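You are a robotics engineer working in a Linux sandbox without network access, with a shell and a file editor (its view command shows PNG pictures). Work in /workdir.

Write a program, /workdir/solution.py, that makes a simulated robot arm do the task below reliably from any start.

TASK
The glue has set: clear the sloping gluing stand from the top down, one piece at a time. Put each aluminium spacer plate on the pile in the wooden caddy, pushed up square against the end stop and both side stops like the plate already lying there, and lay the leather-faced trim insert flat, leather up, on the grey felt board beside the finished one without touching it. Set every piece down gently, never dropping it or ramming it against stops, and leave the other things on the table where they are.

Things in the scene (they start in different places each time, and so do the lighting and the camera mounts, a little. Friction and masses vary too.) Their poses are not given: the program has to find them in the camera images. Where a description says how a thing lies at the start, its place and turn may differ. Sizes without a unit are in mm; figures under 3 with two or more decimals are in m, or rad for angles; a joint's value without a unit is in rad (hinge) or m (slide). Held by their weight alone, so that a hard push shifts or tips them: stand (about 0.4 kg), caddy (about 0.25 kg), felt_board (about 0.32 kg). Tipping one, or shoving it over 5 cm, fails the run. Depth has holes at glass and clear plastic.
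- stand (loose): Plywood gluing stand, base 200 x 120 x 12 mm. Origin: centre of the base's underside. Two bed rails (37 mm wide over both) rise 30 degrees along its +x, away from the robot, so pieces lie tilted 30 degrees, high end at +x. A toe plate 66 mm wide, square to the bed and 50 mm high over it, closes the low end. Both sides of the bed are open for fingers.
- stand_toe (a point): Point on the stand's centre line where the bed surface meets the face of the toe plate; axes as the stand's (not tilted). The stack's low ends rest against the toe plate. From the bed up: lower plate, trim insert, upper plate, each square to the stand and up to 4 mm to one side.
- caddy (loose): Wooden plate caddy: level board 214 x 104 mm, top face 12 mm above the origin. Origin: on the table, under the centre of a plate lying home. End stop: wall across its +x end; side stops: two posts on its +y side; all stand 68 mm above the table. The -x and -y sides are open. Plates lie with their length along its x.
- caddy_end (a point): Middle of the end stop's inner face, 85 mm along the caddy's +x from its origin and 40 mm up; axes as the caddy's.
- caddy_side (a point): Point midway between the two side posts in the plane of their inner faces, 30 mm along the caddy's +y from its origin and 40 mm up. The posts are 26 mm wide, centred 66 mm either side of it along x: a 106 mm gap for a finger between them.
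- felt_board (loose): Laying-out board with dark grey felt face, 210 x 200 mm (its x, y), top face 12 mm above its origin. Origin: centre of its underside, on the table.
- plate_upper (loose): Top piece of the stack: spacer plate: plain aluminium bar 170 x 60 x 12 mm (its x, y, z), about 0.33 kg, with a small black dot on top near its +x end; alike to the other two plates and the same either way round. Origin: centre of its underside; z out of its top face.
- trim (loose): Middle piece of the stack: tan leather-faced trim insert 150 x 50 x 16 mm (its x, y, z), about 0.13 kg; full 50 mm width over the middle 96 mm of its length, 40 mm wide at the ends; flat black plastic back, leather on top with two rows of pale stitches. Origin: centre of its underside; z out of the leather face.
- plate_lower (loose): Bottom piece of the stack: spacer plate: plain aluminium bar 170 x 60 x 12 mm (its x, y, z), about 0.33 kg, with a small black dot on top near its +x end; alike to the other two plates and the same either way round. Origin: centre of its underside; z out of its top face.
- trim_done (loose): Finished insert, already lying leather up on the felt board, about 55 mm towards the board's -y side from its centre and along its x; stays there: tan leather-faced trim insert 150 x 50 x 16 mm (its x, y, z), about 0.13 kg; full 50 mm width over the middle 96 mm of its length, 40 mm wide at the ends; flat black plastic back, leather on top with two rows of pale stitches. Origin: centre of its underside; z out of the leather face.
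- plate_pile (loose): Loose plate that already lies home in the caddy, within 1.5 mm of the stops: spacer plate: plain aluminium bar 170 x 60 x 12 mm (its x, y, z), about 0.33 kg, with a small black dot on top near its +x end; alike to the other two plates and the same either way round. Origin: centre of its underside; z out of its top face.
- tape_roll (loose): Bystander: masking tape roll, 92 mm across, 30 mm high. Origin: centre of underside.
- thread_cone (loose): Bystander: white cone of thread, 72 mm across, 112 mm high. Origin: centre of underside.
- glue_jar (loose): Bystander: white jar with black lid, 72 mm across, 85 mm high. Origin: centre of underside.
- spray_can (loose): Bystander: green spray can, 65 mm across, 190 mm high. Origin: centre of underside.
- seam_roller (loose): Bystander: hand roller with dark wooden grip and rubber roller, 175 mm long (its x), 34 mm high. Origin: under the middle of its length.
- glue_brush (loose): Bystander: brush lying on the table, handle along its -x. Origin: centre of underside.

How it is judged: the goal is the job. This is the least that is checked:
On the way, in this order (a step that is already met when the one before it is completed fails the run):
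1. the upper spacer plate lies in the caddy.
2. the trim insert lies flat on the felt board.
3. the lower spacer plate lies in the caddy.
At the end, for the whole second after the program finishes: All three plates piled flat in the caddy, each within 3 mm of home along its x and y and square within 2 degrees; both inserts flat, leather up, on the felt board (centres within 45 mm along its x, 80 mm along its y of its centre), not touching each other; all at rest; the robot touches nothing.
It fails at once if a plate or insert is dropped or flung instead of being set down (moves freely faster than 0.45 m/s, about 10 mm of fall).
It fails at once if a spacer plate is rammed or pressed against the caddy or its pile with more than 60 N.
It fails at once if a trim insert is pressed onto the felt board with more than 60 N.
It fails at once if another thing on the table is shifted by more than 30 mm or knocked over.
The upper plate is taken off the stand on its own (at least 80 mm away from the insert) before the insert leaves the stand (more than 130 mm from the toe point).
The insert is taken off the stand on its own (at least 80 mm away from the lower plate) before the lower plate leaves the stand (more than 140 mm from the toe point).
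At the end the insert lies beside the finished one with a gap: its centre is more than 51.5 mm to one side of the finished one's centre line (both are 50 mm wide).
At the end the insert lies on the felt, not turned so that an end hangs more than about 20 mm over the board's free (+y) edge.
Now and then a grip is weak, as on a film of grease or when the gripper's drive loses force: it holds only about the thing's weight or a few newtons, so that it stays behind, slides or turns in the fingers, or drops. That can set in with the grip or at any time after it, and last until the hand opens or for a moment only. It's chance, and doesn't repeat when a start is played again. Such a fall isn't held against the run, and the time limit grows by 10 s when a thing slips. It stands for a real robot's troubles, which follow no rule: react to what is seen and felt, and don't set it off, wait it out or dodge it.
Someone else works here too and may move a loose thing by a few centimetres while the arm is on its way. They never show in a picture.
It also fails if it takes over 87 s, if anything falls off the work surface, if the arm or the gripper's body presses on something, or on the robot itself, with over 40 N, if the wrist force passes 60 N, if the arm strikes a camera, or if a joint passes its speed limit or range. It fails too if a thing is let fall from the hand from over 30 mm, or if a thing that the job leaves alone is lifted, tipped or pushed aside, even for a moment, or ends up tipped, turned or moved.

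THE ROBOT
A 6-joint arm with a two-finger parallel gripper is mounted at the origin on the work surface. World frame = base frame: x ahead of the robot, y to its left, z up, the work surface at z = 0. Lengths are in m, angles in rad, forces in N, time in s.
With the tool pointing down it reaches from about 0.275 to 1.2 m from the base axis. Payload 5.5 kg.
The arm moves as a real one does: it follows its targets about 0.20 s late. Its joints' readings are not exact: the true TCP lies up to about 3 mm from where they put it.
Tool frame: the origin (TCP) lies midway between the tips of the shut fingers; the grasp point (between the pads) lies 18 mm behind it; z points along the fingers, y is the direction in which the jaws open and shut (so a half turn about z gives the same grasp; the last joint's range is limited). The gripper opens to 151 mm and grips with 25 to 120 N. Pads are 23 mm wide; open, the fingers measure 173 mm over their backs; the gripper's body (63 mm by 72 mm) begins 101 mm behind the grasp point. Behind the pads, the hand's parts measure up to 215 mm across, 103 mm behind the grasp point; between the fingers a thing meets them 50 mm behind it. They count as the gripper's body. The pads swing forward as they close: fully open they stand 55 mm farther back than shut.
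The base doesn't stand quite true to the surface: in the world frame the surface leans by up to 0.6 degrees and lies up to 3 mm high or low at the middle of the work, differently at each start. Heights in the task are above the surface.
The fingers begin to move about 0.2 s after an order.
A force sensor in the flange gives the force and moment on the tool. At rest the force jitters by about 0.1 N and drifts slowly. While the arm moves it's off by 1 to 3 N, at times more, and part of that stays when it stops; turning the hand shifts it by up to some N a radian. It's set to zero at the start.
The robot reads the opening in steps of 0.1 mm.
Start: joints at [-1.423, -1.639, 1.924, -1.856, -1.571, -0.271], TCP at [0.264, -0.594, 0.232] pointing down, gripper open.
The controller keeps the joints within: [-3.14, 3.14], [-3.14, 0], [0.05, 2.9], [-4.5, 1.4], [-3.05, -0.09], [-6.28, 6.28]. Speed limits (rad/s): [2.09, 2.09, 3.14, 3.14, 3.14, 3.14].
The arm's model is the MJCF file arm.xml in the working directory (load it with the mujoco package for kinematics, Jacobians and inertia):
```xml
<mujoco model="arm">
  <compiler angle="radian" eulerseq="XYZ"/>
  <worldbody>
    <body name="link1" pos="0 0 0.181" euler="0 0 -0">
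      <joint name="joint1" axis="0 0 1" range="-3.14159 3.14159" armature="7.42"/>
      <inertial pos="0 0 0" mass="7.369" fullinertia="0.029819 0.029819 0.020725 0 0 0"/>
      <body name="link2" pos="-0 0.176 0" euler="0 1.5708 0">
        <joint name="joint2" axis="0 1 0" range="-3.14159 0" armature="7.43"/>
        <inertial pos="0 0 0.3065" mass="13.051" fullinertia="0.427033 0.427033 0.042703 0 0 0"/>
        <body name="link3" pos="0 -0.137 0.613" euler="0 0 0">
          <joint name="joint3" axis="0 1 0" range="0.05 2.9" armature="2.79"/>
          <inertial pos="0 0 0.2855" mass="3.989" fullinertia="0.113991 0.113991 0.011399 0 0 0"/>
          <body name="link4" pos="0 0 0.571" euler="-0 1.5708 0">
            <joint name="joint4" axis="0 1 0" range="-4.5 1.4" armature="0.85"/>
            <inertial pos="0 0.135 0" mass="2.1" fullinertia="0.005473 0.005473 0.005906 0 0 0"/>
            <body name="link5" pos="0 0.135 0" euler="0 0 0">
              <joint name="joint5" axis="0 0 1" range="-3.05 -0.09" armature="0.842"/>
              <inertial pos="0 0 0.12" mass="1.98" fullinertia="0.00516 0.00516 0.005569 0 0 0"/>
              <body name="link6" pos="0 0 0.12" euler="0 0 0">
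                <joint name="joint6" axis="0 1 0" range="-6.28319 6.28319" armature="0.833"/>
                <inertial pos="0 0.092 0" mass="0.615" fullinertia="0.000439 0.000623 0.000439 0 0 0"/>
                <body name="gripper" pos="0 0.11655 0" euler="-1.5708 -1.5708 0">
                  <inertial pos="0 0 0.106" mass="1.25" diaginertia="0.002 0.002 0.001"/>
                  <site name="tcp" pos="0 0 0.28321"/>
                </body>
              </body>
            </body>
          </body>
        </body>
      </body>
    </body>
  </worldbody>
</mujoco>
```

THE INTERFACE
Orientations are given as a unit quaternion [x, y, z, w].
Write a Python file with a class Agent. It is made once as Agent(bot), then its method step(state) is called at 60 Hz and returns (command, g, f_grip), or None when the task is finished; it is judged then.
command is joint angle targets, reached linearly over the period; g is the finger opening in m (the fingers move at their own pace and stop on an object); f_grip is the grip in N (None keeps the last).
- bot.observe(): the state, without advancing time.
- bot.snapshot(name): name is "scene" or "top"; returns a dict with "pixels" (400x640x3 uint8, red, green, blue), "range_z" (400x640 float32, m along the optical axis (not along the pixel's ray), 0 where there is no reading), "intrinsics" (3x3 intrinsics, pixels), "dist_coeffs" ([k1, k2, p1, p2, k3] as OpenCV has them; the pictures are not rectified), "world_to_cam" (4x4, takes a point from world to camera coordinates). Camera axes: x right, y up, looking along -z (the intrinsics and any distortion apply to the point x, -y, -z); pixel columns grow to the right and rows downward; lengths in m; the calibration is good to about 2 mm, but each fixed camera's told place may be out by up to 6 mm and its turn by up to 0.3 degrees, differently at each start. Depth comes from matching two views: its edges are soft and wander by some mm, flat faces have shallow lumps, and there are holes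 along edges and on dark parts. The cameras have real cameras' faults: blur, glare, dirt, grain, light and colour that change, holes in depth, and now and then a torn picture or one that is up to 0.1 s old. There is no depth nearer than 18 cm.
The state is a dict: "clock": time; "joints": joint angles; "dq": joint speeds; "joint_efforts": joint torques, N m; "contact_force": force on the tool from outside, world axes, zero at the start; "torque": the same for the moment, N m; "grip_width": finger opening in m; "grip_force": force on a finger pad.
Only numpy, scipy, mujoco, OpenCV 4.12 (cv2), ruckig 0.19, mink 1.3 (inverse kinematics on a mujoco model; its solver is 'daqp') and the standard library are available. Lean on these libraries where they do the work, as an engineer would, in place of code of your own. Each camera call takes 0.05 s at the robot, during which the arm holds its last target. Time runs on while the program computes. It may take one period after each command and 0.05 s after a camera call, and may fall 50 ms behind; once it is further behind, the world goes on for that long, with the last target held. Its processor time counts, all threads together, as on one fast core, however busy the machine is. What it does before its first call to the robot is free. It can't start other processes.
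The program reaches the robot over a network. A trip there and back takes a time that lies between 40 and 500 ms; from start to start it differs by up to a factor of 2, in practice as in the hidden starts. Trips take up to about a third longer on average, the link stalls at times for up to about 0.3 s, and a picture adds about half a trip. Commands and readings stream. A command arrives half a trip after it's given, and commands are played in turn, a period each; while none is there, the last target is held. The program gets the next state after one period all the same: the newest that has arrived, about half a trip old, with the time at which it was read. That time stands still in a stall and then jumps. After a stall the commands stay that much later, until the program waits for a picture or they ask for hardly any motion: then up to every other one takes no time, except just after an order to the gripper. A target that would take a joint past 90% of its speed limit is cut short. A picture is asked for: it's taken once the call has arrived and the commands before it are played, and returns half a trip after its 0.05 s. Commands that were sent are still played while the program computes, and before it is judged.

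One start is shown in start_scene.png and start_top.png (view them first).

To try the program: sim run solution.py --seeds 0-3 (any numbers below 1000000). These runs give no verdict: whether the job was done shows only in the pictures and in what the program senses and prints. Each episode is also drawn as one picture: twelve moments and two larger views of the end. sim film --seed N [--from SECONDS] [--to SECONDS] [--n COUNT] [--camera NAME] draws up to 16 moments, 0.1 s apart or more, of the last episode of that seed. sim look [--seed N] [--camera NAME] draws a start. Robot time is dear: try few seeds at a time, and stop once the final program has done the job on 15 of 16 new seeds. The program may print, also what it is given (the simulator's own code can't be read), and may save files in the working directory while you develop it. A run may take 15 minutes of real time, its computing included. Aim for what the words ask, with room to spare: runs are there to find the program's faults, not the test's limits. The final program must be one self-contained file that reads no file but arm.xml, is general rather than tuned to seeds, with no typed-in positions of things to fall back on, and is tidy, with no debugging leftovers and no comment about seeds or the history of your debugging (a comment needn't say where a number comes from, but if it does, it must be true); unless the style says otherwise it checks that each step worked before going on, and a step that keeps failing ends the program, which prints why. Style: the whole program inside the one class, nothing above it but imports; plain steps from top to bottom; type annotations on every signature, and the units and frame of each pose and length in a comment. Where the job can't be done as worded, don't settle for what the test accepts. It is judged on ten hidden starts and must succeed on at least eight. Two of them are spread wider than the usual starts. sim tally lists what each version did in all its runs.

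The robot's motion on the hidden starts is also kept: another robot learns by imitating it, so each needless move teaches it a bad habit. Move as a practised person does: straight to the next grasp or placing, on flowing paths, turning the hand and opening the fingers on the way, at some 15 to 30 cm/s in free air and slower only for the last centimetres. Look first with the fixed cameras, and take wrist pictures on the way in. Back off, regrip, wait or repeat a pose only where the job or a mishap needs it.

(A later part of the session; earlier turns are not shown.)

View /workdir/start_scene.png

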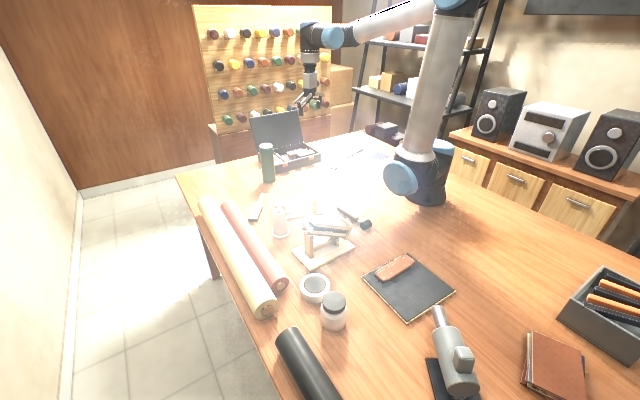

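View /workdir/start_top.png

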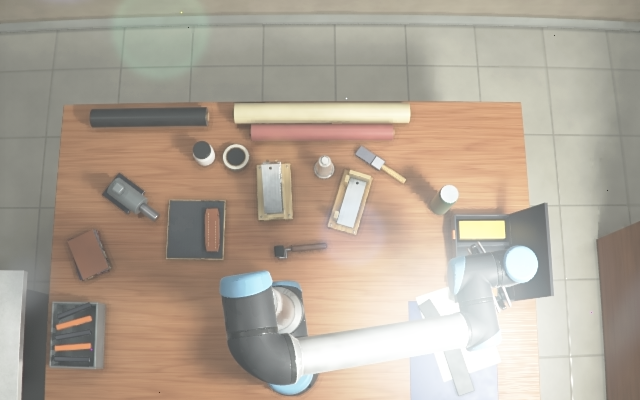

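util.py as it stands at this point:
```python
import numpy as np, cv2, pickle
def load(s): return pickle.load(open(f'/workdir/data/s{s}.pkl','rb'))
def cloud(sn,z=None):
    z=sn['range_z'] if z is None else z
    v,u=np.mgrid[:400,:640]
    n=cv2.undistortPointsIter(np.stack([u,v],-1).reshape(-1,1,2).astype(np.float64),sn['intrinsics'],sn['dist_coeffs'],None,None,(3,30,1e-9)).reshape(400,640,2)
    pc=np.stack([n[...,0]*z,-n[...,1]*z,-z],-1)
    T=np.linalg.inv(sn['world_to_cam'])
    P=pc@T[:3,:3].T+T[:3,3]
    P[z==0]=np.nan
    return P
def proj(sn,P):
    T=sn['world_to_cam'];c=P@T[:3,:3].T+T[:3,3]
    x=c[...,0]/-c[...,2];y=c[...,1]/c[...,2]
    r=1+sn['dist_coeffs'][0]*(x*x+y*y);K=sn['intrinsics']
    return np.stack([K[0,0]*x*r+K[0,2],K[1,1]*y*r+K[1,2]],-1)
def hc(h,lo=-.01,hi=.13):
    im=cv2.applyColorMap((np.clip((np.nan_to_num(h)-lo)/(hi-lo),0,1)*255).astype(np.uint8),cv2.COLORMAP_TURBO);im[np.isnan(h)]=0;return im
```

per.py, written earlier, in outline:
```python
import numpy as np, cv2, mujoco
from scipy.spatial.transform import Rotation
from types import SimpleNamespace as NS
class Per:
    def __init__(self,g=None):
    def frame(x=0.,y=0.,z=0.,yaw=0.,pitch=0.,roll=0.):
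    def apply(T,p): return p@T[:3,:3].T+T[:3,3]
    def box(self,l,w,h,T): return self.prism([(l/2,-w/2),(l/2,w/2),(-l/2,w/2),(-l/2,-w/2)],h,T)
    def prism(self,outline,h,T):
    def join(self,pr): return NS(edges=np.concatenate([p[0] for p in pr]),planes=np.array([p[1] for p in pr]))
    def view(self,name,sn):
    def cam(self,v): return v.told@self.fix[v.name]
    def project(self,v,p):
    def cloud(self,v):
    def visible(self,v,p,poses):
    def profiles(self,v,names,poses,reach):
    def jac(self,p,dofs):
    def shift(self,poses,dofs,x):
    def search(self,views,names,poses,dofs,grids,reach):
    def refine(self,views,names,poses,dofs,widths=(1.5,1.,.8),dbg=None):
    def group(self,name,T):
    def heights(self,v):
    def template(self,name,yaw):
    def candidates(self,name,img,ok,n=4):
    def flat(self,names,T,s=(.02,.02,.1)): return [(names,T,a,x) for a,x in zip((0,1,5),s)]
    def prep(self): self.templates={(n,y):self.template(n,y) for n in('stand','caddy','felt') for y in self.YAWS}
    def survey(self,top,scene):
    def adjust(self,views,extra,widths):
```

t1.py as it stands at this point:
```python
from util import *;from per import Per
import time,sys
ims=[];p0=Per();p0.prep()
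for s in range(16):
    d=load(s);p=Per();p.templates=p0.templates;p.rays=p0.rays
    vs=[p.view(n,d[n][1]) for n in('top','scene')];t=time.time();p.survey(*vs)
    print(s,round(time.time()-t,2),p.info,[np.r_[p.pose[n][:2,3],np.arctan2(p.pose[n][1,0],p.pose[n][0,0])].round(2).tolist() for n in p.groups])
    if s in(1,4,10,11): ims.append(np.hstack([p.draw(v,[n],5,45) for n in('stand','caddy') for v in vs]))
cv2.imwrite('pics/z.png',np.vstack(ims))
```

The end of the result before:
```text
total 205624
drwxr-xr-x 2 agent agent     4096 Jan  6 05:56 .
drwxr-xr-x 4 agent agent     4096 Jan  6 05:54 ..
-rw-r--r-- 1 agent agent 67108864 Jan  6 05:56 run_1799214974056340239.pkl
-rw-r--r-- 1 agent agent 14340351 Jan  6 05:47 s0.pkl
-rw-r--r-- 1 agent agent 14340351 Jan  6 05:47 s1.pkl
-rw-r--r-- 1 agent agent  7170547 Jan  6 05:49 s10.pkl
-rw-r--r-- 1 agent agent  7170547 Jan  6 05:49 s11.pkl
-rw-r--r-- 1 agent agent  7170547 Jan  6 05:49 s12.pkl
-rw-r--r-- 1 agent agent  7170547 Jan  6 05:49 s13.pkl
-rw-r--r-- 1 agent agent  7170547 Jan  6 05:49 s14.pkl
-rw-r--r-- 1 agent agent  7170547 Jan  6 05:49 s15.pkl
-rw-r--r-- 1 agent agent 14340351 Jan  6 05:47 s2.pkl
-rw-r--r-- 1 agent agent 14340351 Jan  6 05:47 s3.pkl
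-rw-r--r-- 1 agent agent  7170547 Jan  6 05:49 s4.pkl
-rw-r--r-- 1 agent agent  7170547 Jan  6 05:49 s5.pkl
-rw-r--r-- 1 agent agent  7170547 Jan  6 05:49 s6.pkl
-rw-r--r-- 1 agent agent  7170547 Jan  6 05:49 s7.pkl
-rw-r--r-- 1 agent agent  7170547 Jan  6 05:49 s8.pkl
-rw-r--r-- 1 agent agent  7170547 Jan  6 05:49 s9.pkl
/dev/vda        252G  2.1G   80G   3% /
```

```bash
cd /workdir; python -c "import matplotlib" ; python - <<'E'
import pickle,glob,numpy as np
u=pickle._Unpickler(open(glob.glob('data/run_*')[0],'rb'))
try:u.load()
except Exception as e:print(e)
log=None;sn=[]
for o in u.memo.values():
    if isinstance(o,list) and len(o)>1000 and isinstance(o[0],dict):log=o
    if isinstance(o,dict) and 'fix' in o and 'top' in o: sn.append(o)
print(len(log),[s['tag'] for s in sn]);pickle.dump(dict(log=log,snaps=sn),open('data/p0.pkl','wb'))
E
rm data/run_*
cat >> util.py <<'E'
def plot(log,t0,t1,fn='pics/z.png',W=1800,rows=None):
    L=[l for l in log if t0<=l['clock']<=t1];t=np.array([l['clock'] for l in L]);ims=[]
    R=np.array([l['A'][:3,:3] for l in L]);F=np.einsum('nij,ni->nj',R,[l['contact_force'] for l in L]);M=np.einsum('nij,ni->nj',R,[l['torque'] for l in L])
    E=np.einsum('nij,ni->nj',R,[l['T'][:3,3]-l['A'][:3,3] for l in L])*1000
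    A=np.array([l['A'][:3,3] for l in L]);C=np.array([l['T'][:3,3] for l in L])
    sp=np.linalg.norm(A[6:]-A[:-6],axis=1)/(t[6:]-t[:-6]+1e-6);sp=np.r_[[0]*3,sp,[0]*3].clip(0,.5)
    for name,Y in (('F hand',F.clip(-9,9)),('M hand',M.clip(-1,1)),('cmd-act mm',E.clip(-6,6)),('speed,z',np.c_[sp,A[:,2]]),('w,g,gf',np.array([[l['grip_width']*1000,l['g']*1000,l['grip_force']] for l in L]))):
        im=np.full((260,W,3),255,np.uint8);lo,hi=Y.min(),Y.max()+1e-9;X=(t-t0)/(t1-t0)*W
        st=10**np.floor(np.log10((hi-lo)/2))
        for v in np.arange(np.ceil(lo/st)*st,hi,st):
            y=int(250-(v-lo)/(hi-lo)*235);cv2.line(im,(0,y),(W,y),(225,)*3);cv2.putText(im,'%.3g'%round(v,6),(0,y),0,.35,(0,0,0))
        for k in range(Y.shape[1]): cv2.polylines(im,[np.c_[X,250-(Y[:,k]-lo)/(hi-lo)*235].astype(np.int32)],False,[(0,0,255),(0,160,0),(255,0,0)][k])
        for i in range(1,len(L)):
            if L[i]['tag']!=L[i-1]['tag']: cv2.line(im,(int(X[i]),0),(int(X[i]),260),(190,)*3);cv2.putText(im,L[i]['tag'],(int(X[i]),22+10*(i%3)),0,.35,(0,0,0))
        for s in range(int(t0)+1,int(t1)+1): cv2.putText(im,str(s),(int((s-t0)/(t1-t0)*W),258),0,.35,(0,0,0))
        cv2.putText(im,name,(40,10),0,.45,(0,0,0));ims.append(im)
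    cv2.imwrite(fn,np.vstack(ims))
E
python - <<'E'
from util import *
from per import Per
d=pickle.load(open('data/p0.pkl','rb'));plot(d['log'],0,29);plot(d['log'],50,73,'pics/z2.png')
ims=[]
for s in d['snaps'][1:7]:
    p=Per();c=s['T'][:3,3]
    ims.append(np.vstack([p.draw(p.view(n,s[n]),['x'],3,52,c) for n in('top','scene')]))
cv2.imwrite('pics/z3.png',np.hstack(ims))
E
```

View /workdir/pics/z.png

View /workdir/pics/z2.png

View /workdir/pics/z3.png

```text

4035 ['start', 'hover_upper', 'gripped_upper', 'high_upper', 'hover2_upper', 'low_upper', 'after_upper', 'hover_trim', 'gripped_trim', 'high_trim', 'hover2_trim', 'low_trim', 'after_trim', 'hover_lower', 'gripped_lower', 'high_lower', 'hover2_lower']
Traceback (most recent call last):
  File "<string>", line 1, in <module>
    import matplotlib
ModuleNotFoundError: No module named 'matplotlib'
```

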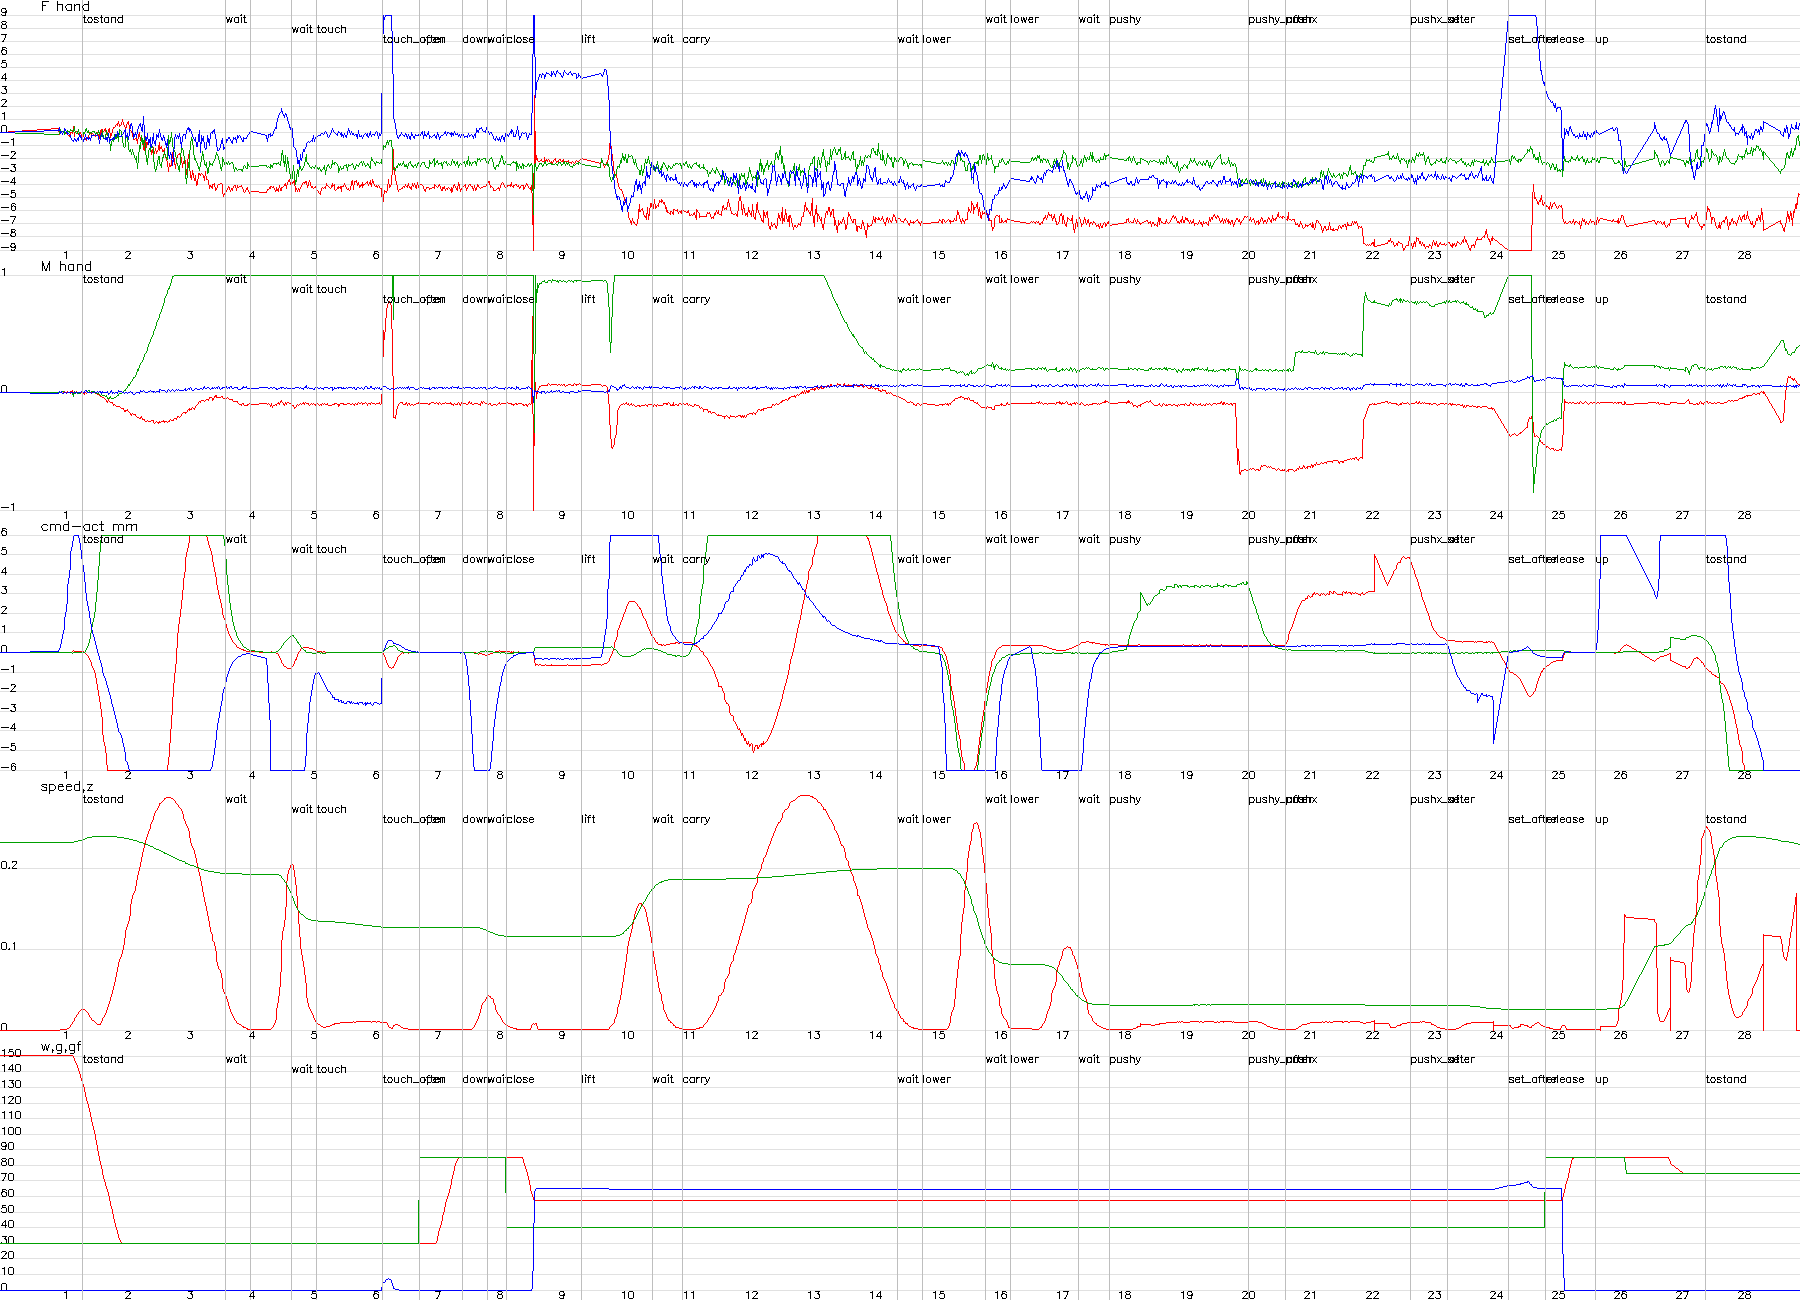

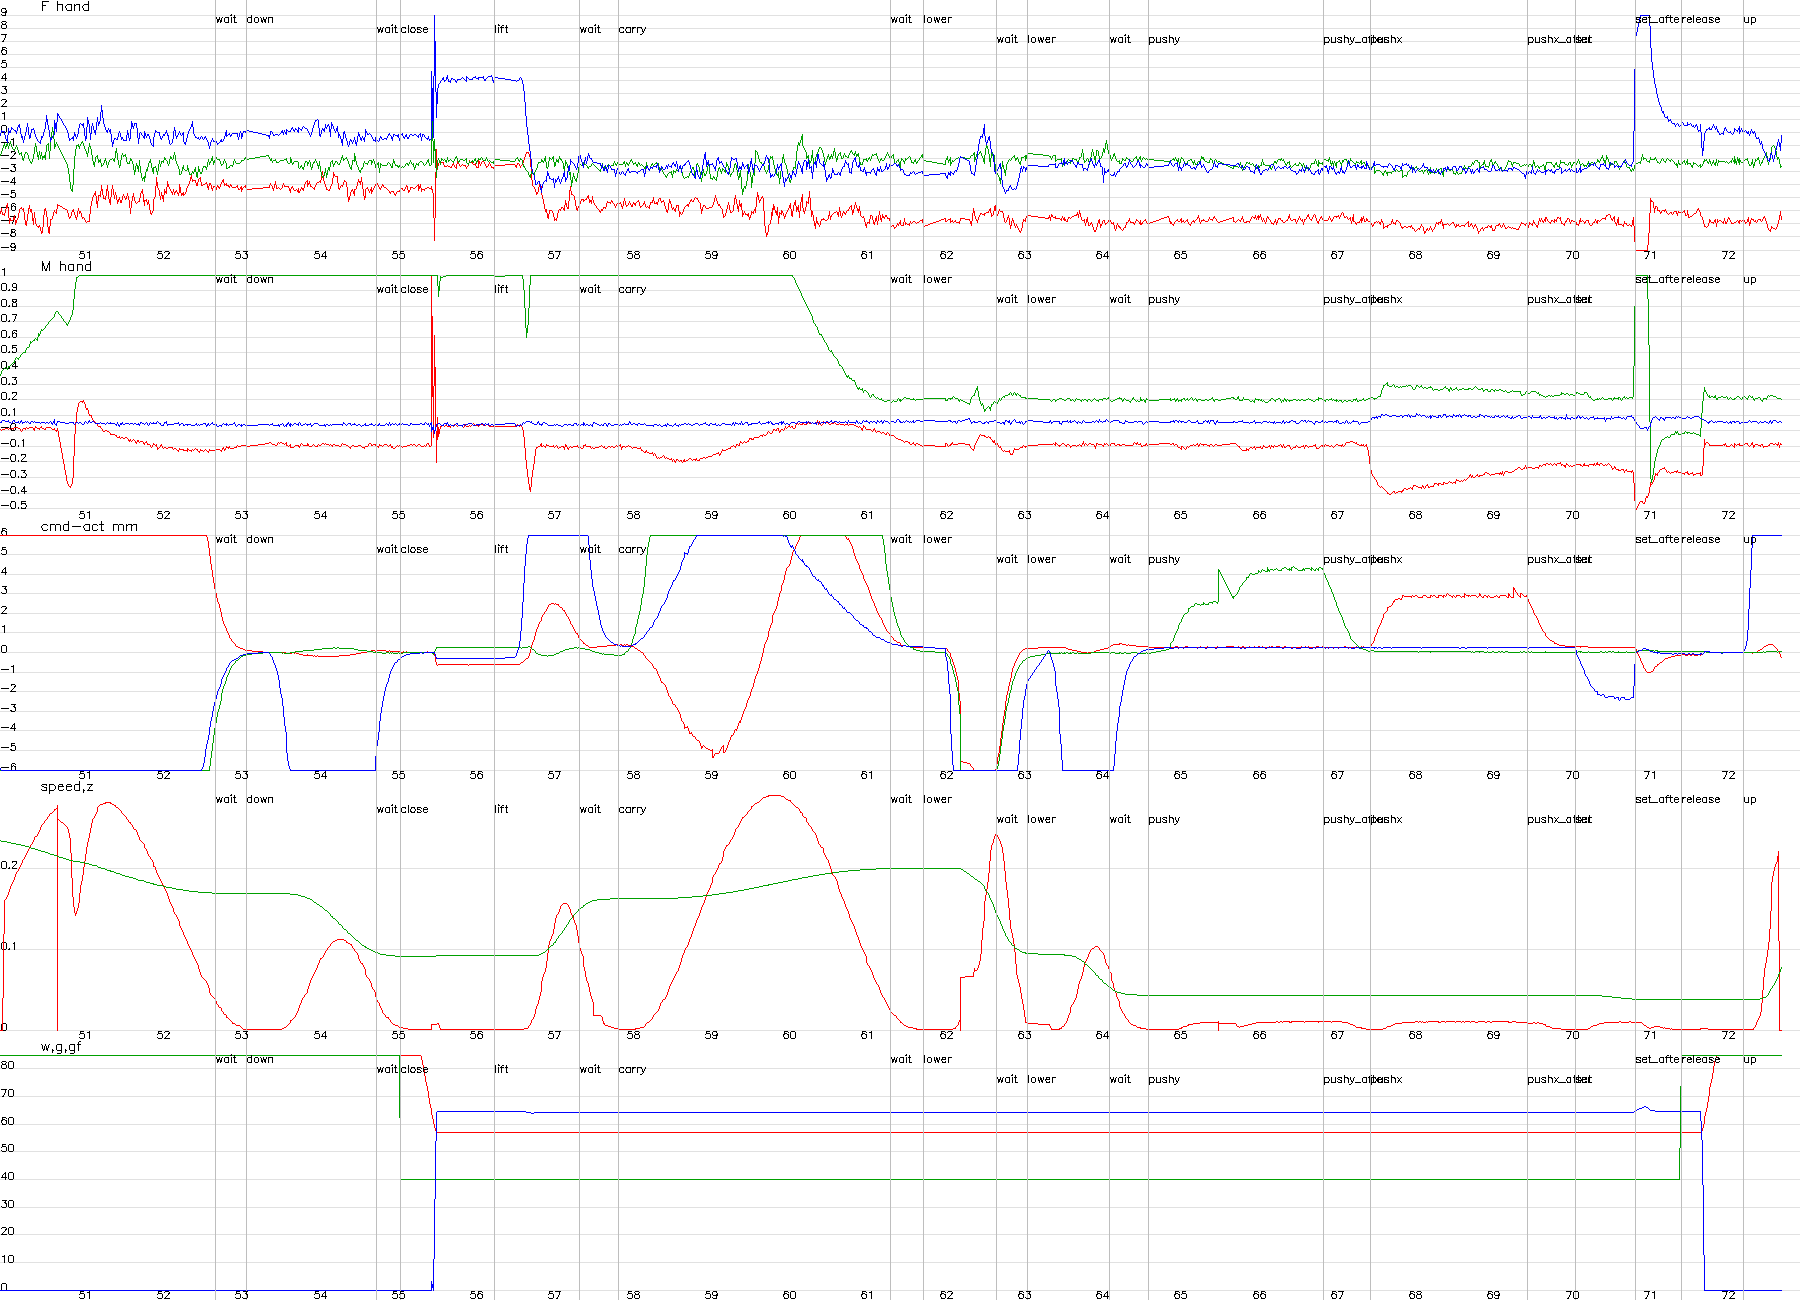

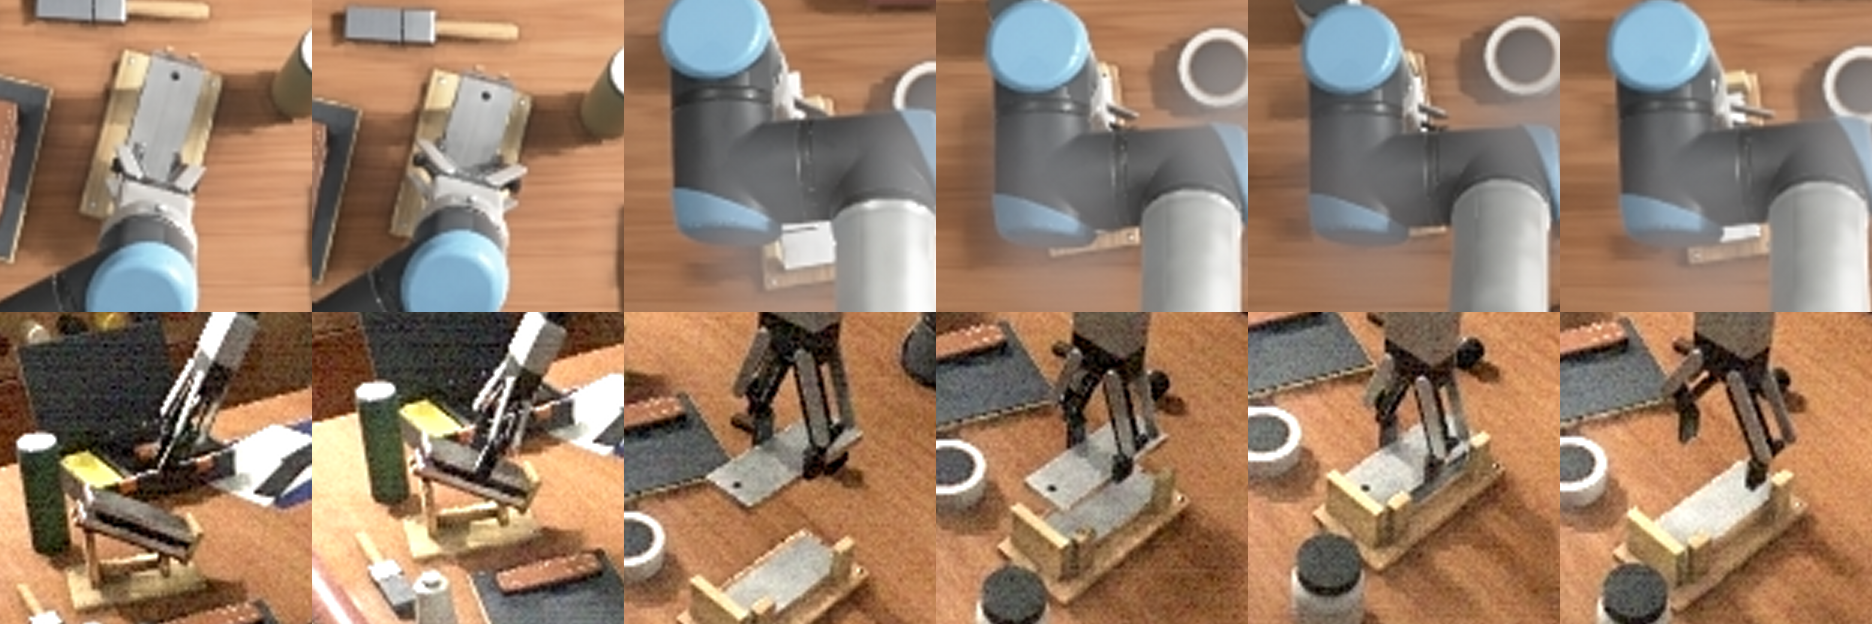

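```bash
cd /workdir; python - <<'E'
from util import *
d=pickle.load(open('data/p0.pkl','rb'));L=d['log']
np.set_printoptions(precision=2,suppress=True,linewidth=150)
for i in range(1,len(L)):
    if L[i]['tag'] in('touch_after','set_after') and L[i-1]['tag']!=L[i]['tag']:
        print(L[i]['tag']);A=L[i]['A'];R=A[:3,:3]
        for l in L[i-5:i+20]: print(round(l['clock'],3),R.T@(l['T'][:3,3]-A[:3,3])*1e3,R.T@(l['A'][:3,3]-A[:3,3])*1e3,R.T@l['contact_force'],R.T@l['torque'])
for i in range(1,len(L)):
    if L[i]['tag']=='close' and L[i-1]['tag']!='close':
        R=L[i]['A'][:3,:3];print('close')
        for l in L[i+16:i+32]: print(round(l['clock'],3),round(l['grip_width']*1e3,1),round(l['grip_force'],1),R.T@l['contact_force'],R.T@l['torque'])
E
```

```text
touch_after
6.075 [-0.    0.01 -1.71] [-0.    0.01  0.92] [-4.21 -2.32  0.03] [-0.09  1.72  0.04]
6.092 [-0.    0.01 -1.87] [0.01 0.01 0.76] [-4.09 -2.29 -0.46] [-0.1   1.71  0.04]
6.108 [-0.    0.01 -2.04] [0.01 0.   0.59] [-4.14 -2.38 -0.04] [-0.08  1.72  0.04]
6.125 [-0.    0.01 -2.21] [-0.01  0.01  0.42] [-4.3  -2.27 -0.2 ] [-0.1   1.72  0.03]
6.142 [-0.    0.01 -2.37] [-0.01  0.02  0.24] [-4.3  -2.35 -0.11] [-0.09  1.71  0.03]
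6.167 [-0.    0.01  0.  ] [0. 0. 0.] [-5.56 -1.74  6.13] [0.07 2.05 0.05]
6.183 [-0.    0.01  0.  ] [ 0.06 -0.03 -0.11] [-5.02 -1.    9.97] [0.53 1.95 0.05]
6.192 [-0.    0.01  0.  ] [ 0.13 -0.07 -0.16] [-4.43 -1.04  8.66] [0.45 1.8  0.05]
6.217 [-0.    0.01  0.  ] [ 0.31 -0.15 -0.3 ] [-4.5  -1.11 11.2 ] [0.58 1.83 0.05]
6.233 [-0.    0.01  0.  ] [ 0.44 -0.19 -0.4 ] [-4.61 -0.82 13.04] [0.69 1.76 0.04]
6.25 [-0.    0.01  0.  ] [ 0.55 -0.21 -0.51] [-4.37 -0.59 13.84] [0.74 1.65 0.03]
6.267 [-0.    0.01  0.  ] [ 0.67 -0.25 -0.6 ] [-3.64 -0.88 13.98] [0.77 1.41 0.04]
6.283 [-0.    0.01  0.  ] [ 0.78 -0.31 -0.6 ] [-4.23 -0.6  12.46] [0.77 1.5  0.03]
6.3 [-0.    0.01  0.  ] [ 0.81 -0.31 -0.59] [-4.01 -0.61 11.24] [0.73 1.53 0.03]
6.317 [-0.    0.01  0.  ] [ 0.78 -0.31 -0.56] [-2.52 -1.51  6.68] [0.36 1.01 0.03]
6.333 [-0.    0.01  0.  ] [ 0.76 -0.33 -0.51] [-1.3  -2.48  2.33] [-0.08  0.62  0.03]
6.342 [-0.    0.01  0.  ] [ 0.74 -0.33 -0.48] [-2.38 -2.83  1.2 ] [-0.21  1.08  0.02]
6.367 [-0.    0.01  0.  ] [ 0.56 -0.3  -0.44] [-3.53 -2.93  0.5 ] [-0.22  1.41  0.04]
6.383 [-0.    0.01  0.  ] [ 0.45 -0.24 -0.42] [-3.84 -2.63  0.02] [-0.16  1.56  0.04]
6.4 [-0.    0.01  0.  ] [ 0.33 -0.19 -0.4 ] [-4.18 -2.69 -0.33] [-0.13  1.66  0.04]
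6.417 [-0.    0.01  0.  ] [ 0.22 -0.11 -0.39] [-4.5  -2.36 -0.47] [-0.1   1.72  0.03]
6.433 [-0.    0.01  0.  ] [ 0.15 -0.07 -0.37] [-4.33 -2.56 -0.26] [-0.09  1.73  0.04]
6.45 [-0.    0.01  0.  ] [ 0.08 -0.05 -0.34] [-4.35 -2.34 -0.26] [-0.09  1.73  0.04]
6.467 [-0.    0.01  0.  ] [ 0.06 -0.03 -0.3 ] [-4.29 -2.5  -0.  ] [-0.09  1.73  0.03]
6.483 [-0.    0.01  0.  ] [ 0.02 -0.02 -0.27] [-4.29 -2.42 -0.17] [-0.08  1.73  0.04]
set_after
24.058 [-0.87  0.06 -3.34] [-1.4   0.07  0.62] [-8.14 -2.31 -3.86] [-0.14  0.67  0.07]
24.058 [-0.87  0.06 -3.51] [-1.4   0.07  0.62] [-8.14 -2.31 -3.86] [-0.14  0.67  0.07]
24.058 [-0.87  0.06 -3.67] [-1.4   0.07  0.62] [-8.14 -2.31 -3.86] [-0.14  0.67  0.07]
24.058 [-0.87  0.06 -3.84] [-1.4   0.07  0.62] [-8.14 -2.31 -3.86] [-0.14  0.67  0.07]
24.058 [-0.87  0.06 -4.01] [-1.4   0.07  0.62] [-8.14 -2.31 -3.86] [-0.14  0.67  0.07]
24.308 [-0.87  0.06  0.  ] [0. 0. 0.] [-15.48  -2.18  25.45] [-0.35  3.61  0.09]
24.325 [-0.87  0.06  0.  ] [ 0.06 -0.   -0.01] [-15.39  -2.06  26.5 ] [-0.36  3.66  0.1 ]
24.342 [-0.87  0.06  0.  ] [ 0.13 -0.02  0.02] [-15.69  -2.48  26.68] [-0.38  3.73  0.09]
24.358 [-0.87  0.06  0.  ] [ 0.15 -0.   -0.  ] [-15.78  -1.93  26.85] [-0.36  3.74  0.11]
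24.367 [-0.87  0.06  0.  ] [ 0.18 -0.   -0.  ] [-15.79  -1.76  27.21] [-0.35  3.77  0.1 ]
24.392 [-0.87  0.06  0.  ] [ 0.22 -0.02 -0.02] [-16.05  -1.98  28.11] [-0.36  3.9   0.09]
24.408 [-0.87  0.06  0.  ] [ 0.25 -0.02 -0.04] [-16.48  -1.8   29.24] [-0.35  4.01  0.08]
24.425 [-0.87  0.06  0.  ] [ 0.3  -0.   -0.03] [-16.6   -2.17  30.6 ] [-0.37  4.13  0.09]
24.442 [-0.87  0.06  0.  ] [ 0.34 -0.03 -0.07] [-17.22  -2.14  31.8 ] [-0.37  4.28  0.1 ]
24.458 [-0.87  0.06  0.  ] [ 0.42 -0.02 -0.06] [-17.71  -2.31  33.12] [-0.36  4.43  0.09]
24.467 [-0.87  0.06  0.  ] [ 0.42 -0.03 -0.1 ] [-17.85  -2.1   34.15] [-0.36  4.52  0.09]
24.492 [-0.87  0.06  0.  ] [ 0.54 -0.03 -0.12] [-18.32  -2.03  36.63] [-0.34  4.78  0.1 ]
24.5 [-0.87  0.06  0.  ] [ 0.58 -0.02 -0.12] [-18.82  -2.23  37.41] [-0.35  4.87  0.1 ]
24.5 [-0.87  0.06  0.  ] [ 0.58 -0.02 -0.12] [-18.82  -2.23  37.41] [-0.35  4.87  0.1 ]
24.5 [-0.87  0.06  0.  ] [ 0.58 -0.02 -0.12] [-18.82  -2.23  37.41] [-0.35  4.87  0.1 ]
24.5 [-0.87  0.06  0.  ] [ 0.58 -0.02 -0.12] [-18.82  -2.23  37.41] [-0.35  4.87  0.1 ]
24.5 [-0.87  0.06  0.  ] [ 0.58 -0.02 -0.12] [-18.82  -2.23  37.41] [-0.35  4.87  0.1 ]
24.592 [-0.87  0.06  0.  ] [ 1.12 -0.05 -0.25] [-21.29  -1.6   49.54] [-0.3   5.98  0.12]
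24.608 [-0.87  0.06  0.  ] [ 1.22 -0.05 -0.28] [-21.66  -1.51  51.31] [-0.3   6.18  0.13]
24.617 [-0.87  0.06  0.  ] [ 1.29 -0.05 -0.28] [-21.98  -1.27  51.91] [-0.27  6.24  0.14]
set_after
45.558 [ 0.08 -0.   -3.64] [0. 0. 0.] [-7.1  -2.54 -0.86] [-0.09  0.22  0.06]
45.558 [ 0.08 -0.   -3.81] [0. 0. 0.] [-7.1  -2.54 -0.86] [-0.09  0.22  0.06]
45.558 [ 0.08 -0.   -3.97] [0. 0. 0.] [-7.1  -2.54 -0.86] [-0.09  0.22  0.06]
45.558 [ 0.08 -0.   -4.14] [0. 0. 0.] [-7.1  -2.54 -0.86] [-0.09  0.22  0.06]
45.558 [ 0.08 -0.   -4.31] [0. 0. 0.] [-7.1  -2.54 -0.86] [-0.09  0.22  0.06]
45.558 [ 0.08 -0.   -4.31] [0. 0. 0.] [-7.1  -2.54 -0.86] [-0.09  0.22  0.06]
45.558 [ 0.08 -0.   -4.31] [0. 0. 0.] [-7.1  -2.54 -0.86] [-0.09  0.22  0.06]
45.692 [ 0.08 -0.   -4.31] [-0.   -0.   -1.34] [-7.34 -2.33 -0.72] [-0.09  0.22  0.06]
45.708 [ 0.08 -0.   -4.31] [-0.02  0.   -1.52] [-7.13 -1.94 -0.44] [-0.09  0.21  0.07]
45.717 [ 0.08 -0.   -4.31] [-0.02  0.   -1.6 ] [-6.49 -1.59 -0.76] [-0.08  0.2   0.05]
45.733 [ 0.08 -0.   -4.31] [ 0.01  0.   -1.74] [-6.89 -1.86 -0.44] [-0.08  0.23  0.06]
45.75 [ 0.08 -0.   -4.31] [-0.01 -0.   -1.92] [-6.92 -1.86 -0.93] [-0.09  0.2   0.07]
45.767 [ 0.08 -0.   -4.31] [-0.01 -0.01 -2.09] [-7.07 -1.77 -0.79] [-0.09  0.22  0.06]
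45.783 [ 0.08 -0.   -4.31] [-0.01  0.01 -2.26] [-7.04 -2.05 -0.7 ] [-0.09  0.21  0.05]
45.8 [ 0.08 -0.   -4.31] [-0.   -0.   -2.42] [-7.1  -2.41 -0.49] [-0.07  0.21  0.05]
45.817 [ 0.08 -0.   -4.31] [-0.01 -0.   -2.6 ] [-7.01 -1.95 -0.73] [-0.08  0.22  0.05]
45.833 [ 0.08 -0.   -4.31] [ 0.01  0.01 -2.75] [-6.6  -2.35 -0.86] [-0.08  0.2   0.06]
45.858 [ 0.08 -0.   -4.31] [-0.01  0.   -3.  ] [-6.8  -1.97 -0.88] [-0.07  0.2   0.06]
45.867 [ 0.08 -0.   -4.31] [ 0.01 -0.   -3.07] [-6.66 -2.13 -0.97] [-0.07  0.21  0.06]
45.883 [ 0.08 -0.   -4.31] [-0.01  0.   -3.24] [-7.06 -2.23 -0.82] [-0.07  0.21  0.06]
45.9 [ 0.08 -0.   -4.31] [-0.02  0.01 -3.39] [-10.04  -2.08   7.71] [-0.27  1.36  0.04]
45.917 [ 0.08 -0.   -4.31] [ 0.08 -0.02 -3.42] [-8.84 -1.44  7.66] [-0.17  1.    0.03]
45.942 [ 0.08 -0.   -4.31] [ 0.27 -0.03 -3.41] [-8.61 -1.9   7.92] [-0.21  1.04  0.03]
45.95 [ 0.08 -0.   -4.31] [ 0.3  -0.03 -3.43] [-8.95 -2.    8.85] [-0.23  1.09  0.03]
45.975 [ 0.08 -0.   -4.31] [ 0.42 -0.05 -3.45] [-9.13 -1.84  9.98] [-0.25  1.21  0.03]
set_after
70.8 [ 0.23  0.04 -1.5 ] [-0.02  0.02  0.9 ] [-7.13 -2.68 -2.36] [-0.26  0.21  0.09]
70.817 [ 0.23  0.04 -1.67] [-0.02  0.01  0.72] [-7.02 -2.66 -2.53] [-0.26  0.21  0.09]
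70.842 [ 0.23  0.04 -1.84] [-0.02  0.02  0.48] [-7.23 -3.01 -2.59] [-0.27  0.21  0.1 ]
70.858 [ 0.23  0.04 -2.  ] [-0.02  0.01  0.32] [-6.96 -2.75 -2.29] [-0.25  0.21  0.09]
70.875 [ 0.23  0.04 -2.17] [-0.03  0.02  0.14] [-6.54 -2.91 -2.22] [-0.28  0.22  0.08]
70.892 [0.23 0.04 0.  ] [0. 0. 0.] [-9.8  -2.4   7.23] [-0.51  1.23  0.06]
70.892 [0.23 0.04 0.  ] [0. 0. 0.] [-9.8  -2.4   7.23] [-0.51  1.23  0.06]
70.892 [0.23 0.04 0.  ] [0. 0. 0.] [-9.8  -2.4   7.23] [-0.51  1.23  0.06]
70.892 [0.23 0.04 0.  ] [0. 0. 0.] [-9.8  -2.4   7.23] [-0.51  1.23  0.06]
70.958 [0.23 0.04 0.  ] [ 0.57 -0.04 -0.12] [-9.9  -2.33 13.42] [-0.45  1.41  0.01]
70.967 [0.23 0.04 0.  ] [ 0.67 -0.05 -0.12] [-10.24  -2.36  14.26] [-0.45  1.48  0.01]
70.983 [0.23 0.04 0.  ] [ 0.8  -0.05 -0.17] [-10.58  -1.66  16.64] [-0.45  1.63  0.01]
71.0 [0.23 0.04 0.  ] [ 0.94 -0.06 -0.18] [-11.14  -2.03  18.29] [-0.47  1.76  0.02]
71.017 [0.23 0.04 0.  ] [ 1.07 -0.07 -0.21] [-10.92  -1.96  19.44] [-0.47  1.84  0.02]
71.042 [0.23 0.04 0.  ] [ 1.22 -0.07 -0.17] [-10.17  -2.1   16.83] [-0.42  1.58  0.02]
71.05 [0.23 0.04 0.  ] [ 1.23 -0.06 -0.16] [-9.95 -2.21 15.51] [-0.43  1.49  0.  ]
71.075 [0.23 0.04 0.  ] [ 1.23 -0.05 -0.08] [-7.3  -2.3  10.36] [-0.39  0.4   0.03]
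71.092 [0.23 0.04 0.  ] [ 1.23 -0.07 -0.05] [-5.07 -1.92  7.33] [-0.33 -0.29  0.03]
71.108 [0.23 0.04 0.  ] [ 1.18 -0.06 -0.04] [-5.33 -2.09  5.67] [-0.34 -0.33  0.07]
71.125 [0.23 0.04 0.  ] [ 1.14 -0.05 -0.01] [-5.34 -2.09  4.53] [-0.33 -0.27  0.09]
71.142 [0.23 0.04 0.  ] [ 1.06 -0.03 -0.01] [-6.14 -2.07  3.84] [-0.31 -0.21  0.08]
71.158 [0.23 0.04 0.  ] [ 0.97 -0.05  0.01] [-5.7  -1.88  3.55] [-0.28 -0.19  0.09]
71.175 [0.23 0.04 0.  ] [ 0.9  -0.04  0.03] [-5.73 -2.28  2.72] [-0.28 -0.13  0.08]
71.183 [0.23 0.04 0.  ] [ 0.86 -0.02  0.03] [-5.97 -2.22  2.86] [-0.27 -0.13  0.08]
71.2 [0.23 0.04 0.  ] [ 0.79 -0.03  0.02] [-5.98 -2.34  2.13] [-0.26 -0.1   0.07]
close
8.433 83.5 0.0 [-4.08 -2.74 -0.07] [-0.1   1.7   0.04]
8.442 82.4 0.0 [-4.33 -2.46 -0.04] [-0.11  1.69  0.03]
8.467 78.7 0.0 [-4.16 -2.58 -0.03] [-0.1   1.69  0.04]
8.475 77.4 0.0 [-3.91 -2.58 -0.07] [-0.1   1.69  0.05]
8.492 74.7 0.0 [-3.96 -2.54 -0.5 ] [-0.12  1.71  0.03]
8.508 72.0 0.0 [-4.21 -2.38 -0.3 ] [-0.11  1.71  0.05]
8.525 69.4 0.0 [-4.28 -2.6  -0.07] [-0.09  1.71  0.04]
8.55 65.4 0.0 [-4.36 -2.55 -0.16] [-0.1   1.71  0.03]
8.567 62.7 0.0 [-4.03 -2.35 -0.15] [-0.09  1.7   0.04]
8.575 61.4 1.8 [-5.12 -2.62  3.09] [0.65 1.95 0.01]
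8.592 59.1 22.8 [-9.93 -6.31 30.98] [-1.1   3.06 -0.08]
8.608 57.3 62.5 [ 2.8  -2.45 11.09] [ 0.09 -0.34  0.02]
8.633 57.2 64.8 [-2.56 -2.41  2.71] [0.08 0.99 0.  ]
8.65 57.2 64.9 [-1.74 -2.92  3.74] [-0.05  0.76  0.  ]
8.667 57.2 64.9 [-2.11 -2.72  3.88] [0.02 0.93 0.01]
8.675 57.2 64.9 [-2.24 -2.59  4.05] [0.02 0.89 0.01]
close
33.6 74.4 0.0 [-3.88 -2.5  -0.55] [-0.11  1.71  0.04]
33.617 72.4 0.0 [-4.2  -2.41 -0.52] [-0.1   1.7   0.05]
33.633 69.9 0.0 [-4.25 -2.23 -0.53] [-0.09  1.71  0.05]
33.658 66.0 0.0 [-4.38 -2.52 -0.48] [-0.1   1.69  0.04]
33.675 63.4 0.0 [-3.92 -2.31 -0.35] [-0.09  1.71  0.03]
33.692 60.7 0.0 [-4.65 -2.11 -0.44] [-0.1   1.7   0.04]
33.708 58.1 0.0 [-4.11 -2.46 -0.29] [-0.1   1.71  0.03]
33.717 56.7 0.0 [-3.85 -2.17 -0.47] [-0.08  1.71  0.03]
33.742 52.7 0.5 [-4.73 -6.75  0.65] [-1.23  1.69  0.04]
33.758 50.1 0.3 [-3.69 -1.88  0.02] [-0.15  1.55  0.03]
33.767 49.1 23.6 [-7.08  1.8  28.25] [1.42 2.07 0.03]
33.783 47.3 62.1 [ 1.32 -1.68 10.08] [ 0.43  0.35 -0.01]
33.808 47.3 63.0 [-2.37 -2.28  2.61] [ 0.01  1.06 -0.01]
33.817 47.3 63.0 [-1.91 -2.45  3.05] [-0.05  1.01 -0.01]
33.833 47.3 63.1 [-1.78 -2.37  3.67] [0.   0.87 0.  ]
33.85 47.3 63.1 [-2.17 -2.57  4.12] [-0.    0.92  0.  ]
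close
55.383 84.5 0.0 [-4.5  -2.23 -0.62] [-0.1   1.71  0.05]
55.4 82.4 0.0 [-4.33 -2.32 -0.19] [-0.1   1.71  0.04]
55.425 78.7 0.0 [-4.41 -2.52 -0.19] [-0.1   1.7   0.04]
55.442 76.0 0.0 [-4.28 -2.49 -0.4 ] [-0.1   1.72  0.05]
55.458 73.4 0.0 [-4.25 -2.25 -0.55] [-0.08  1.71  0.04]
55.475 70.7 0.0 [-4.22 -2.04 -0.31] [-0.08  1.71  0.04]
55.492 68.0 0.0 [-4.29 -2.54 -0.58] [-0.1   1.71  0.03]
55.508 65.4 0.0 [-4.4  -2.45 -0.44] [-0.1   1.7   0.05]
55.517 64.0 3.0 [-4.16  4.24  4.7 ] [ 2.68  1.88 -0.01]
55.533 61.4 0.0 [-4.76 -2.33 -0.35] [-0.05  1.8   0.03]
55.55 59.1 22.6 [-8.25 -0.54 23.32] [ 0.61  2.43 -0.02]
55.575 57.2 64.3 [-1.3  -3.45  1.15] [-0.21  1.17  0.04]
55.592 57.2 64.6 [-2.82 -2.23  3.11] [0.09 1.16 0.04]
55.608 57.2 64.6 [-2.37 -1.96  3.68] [-0.04  0.86  0.05]
55.625 57.2 64.6 [-2.2  -2.45  3.81] [0.03 0.99 0.04]
55.625 57.2 64.6 [-2.2  -2.45  3.81] [0.03 0.99 0.04]
```

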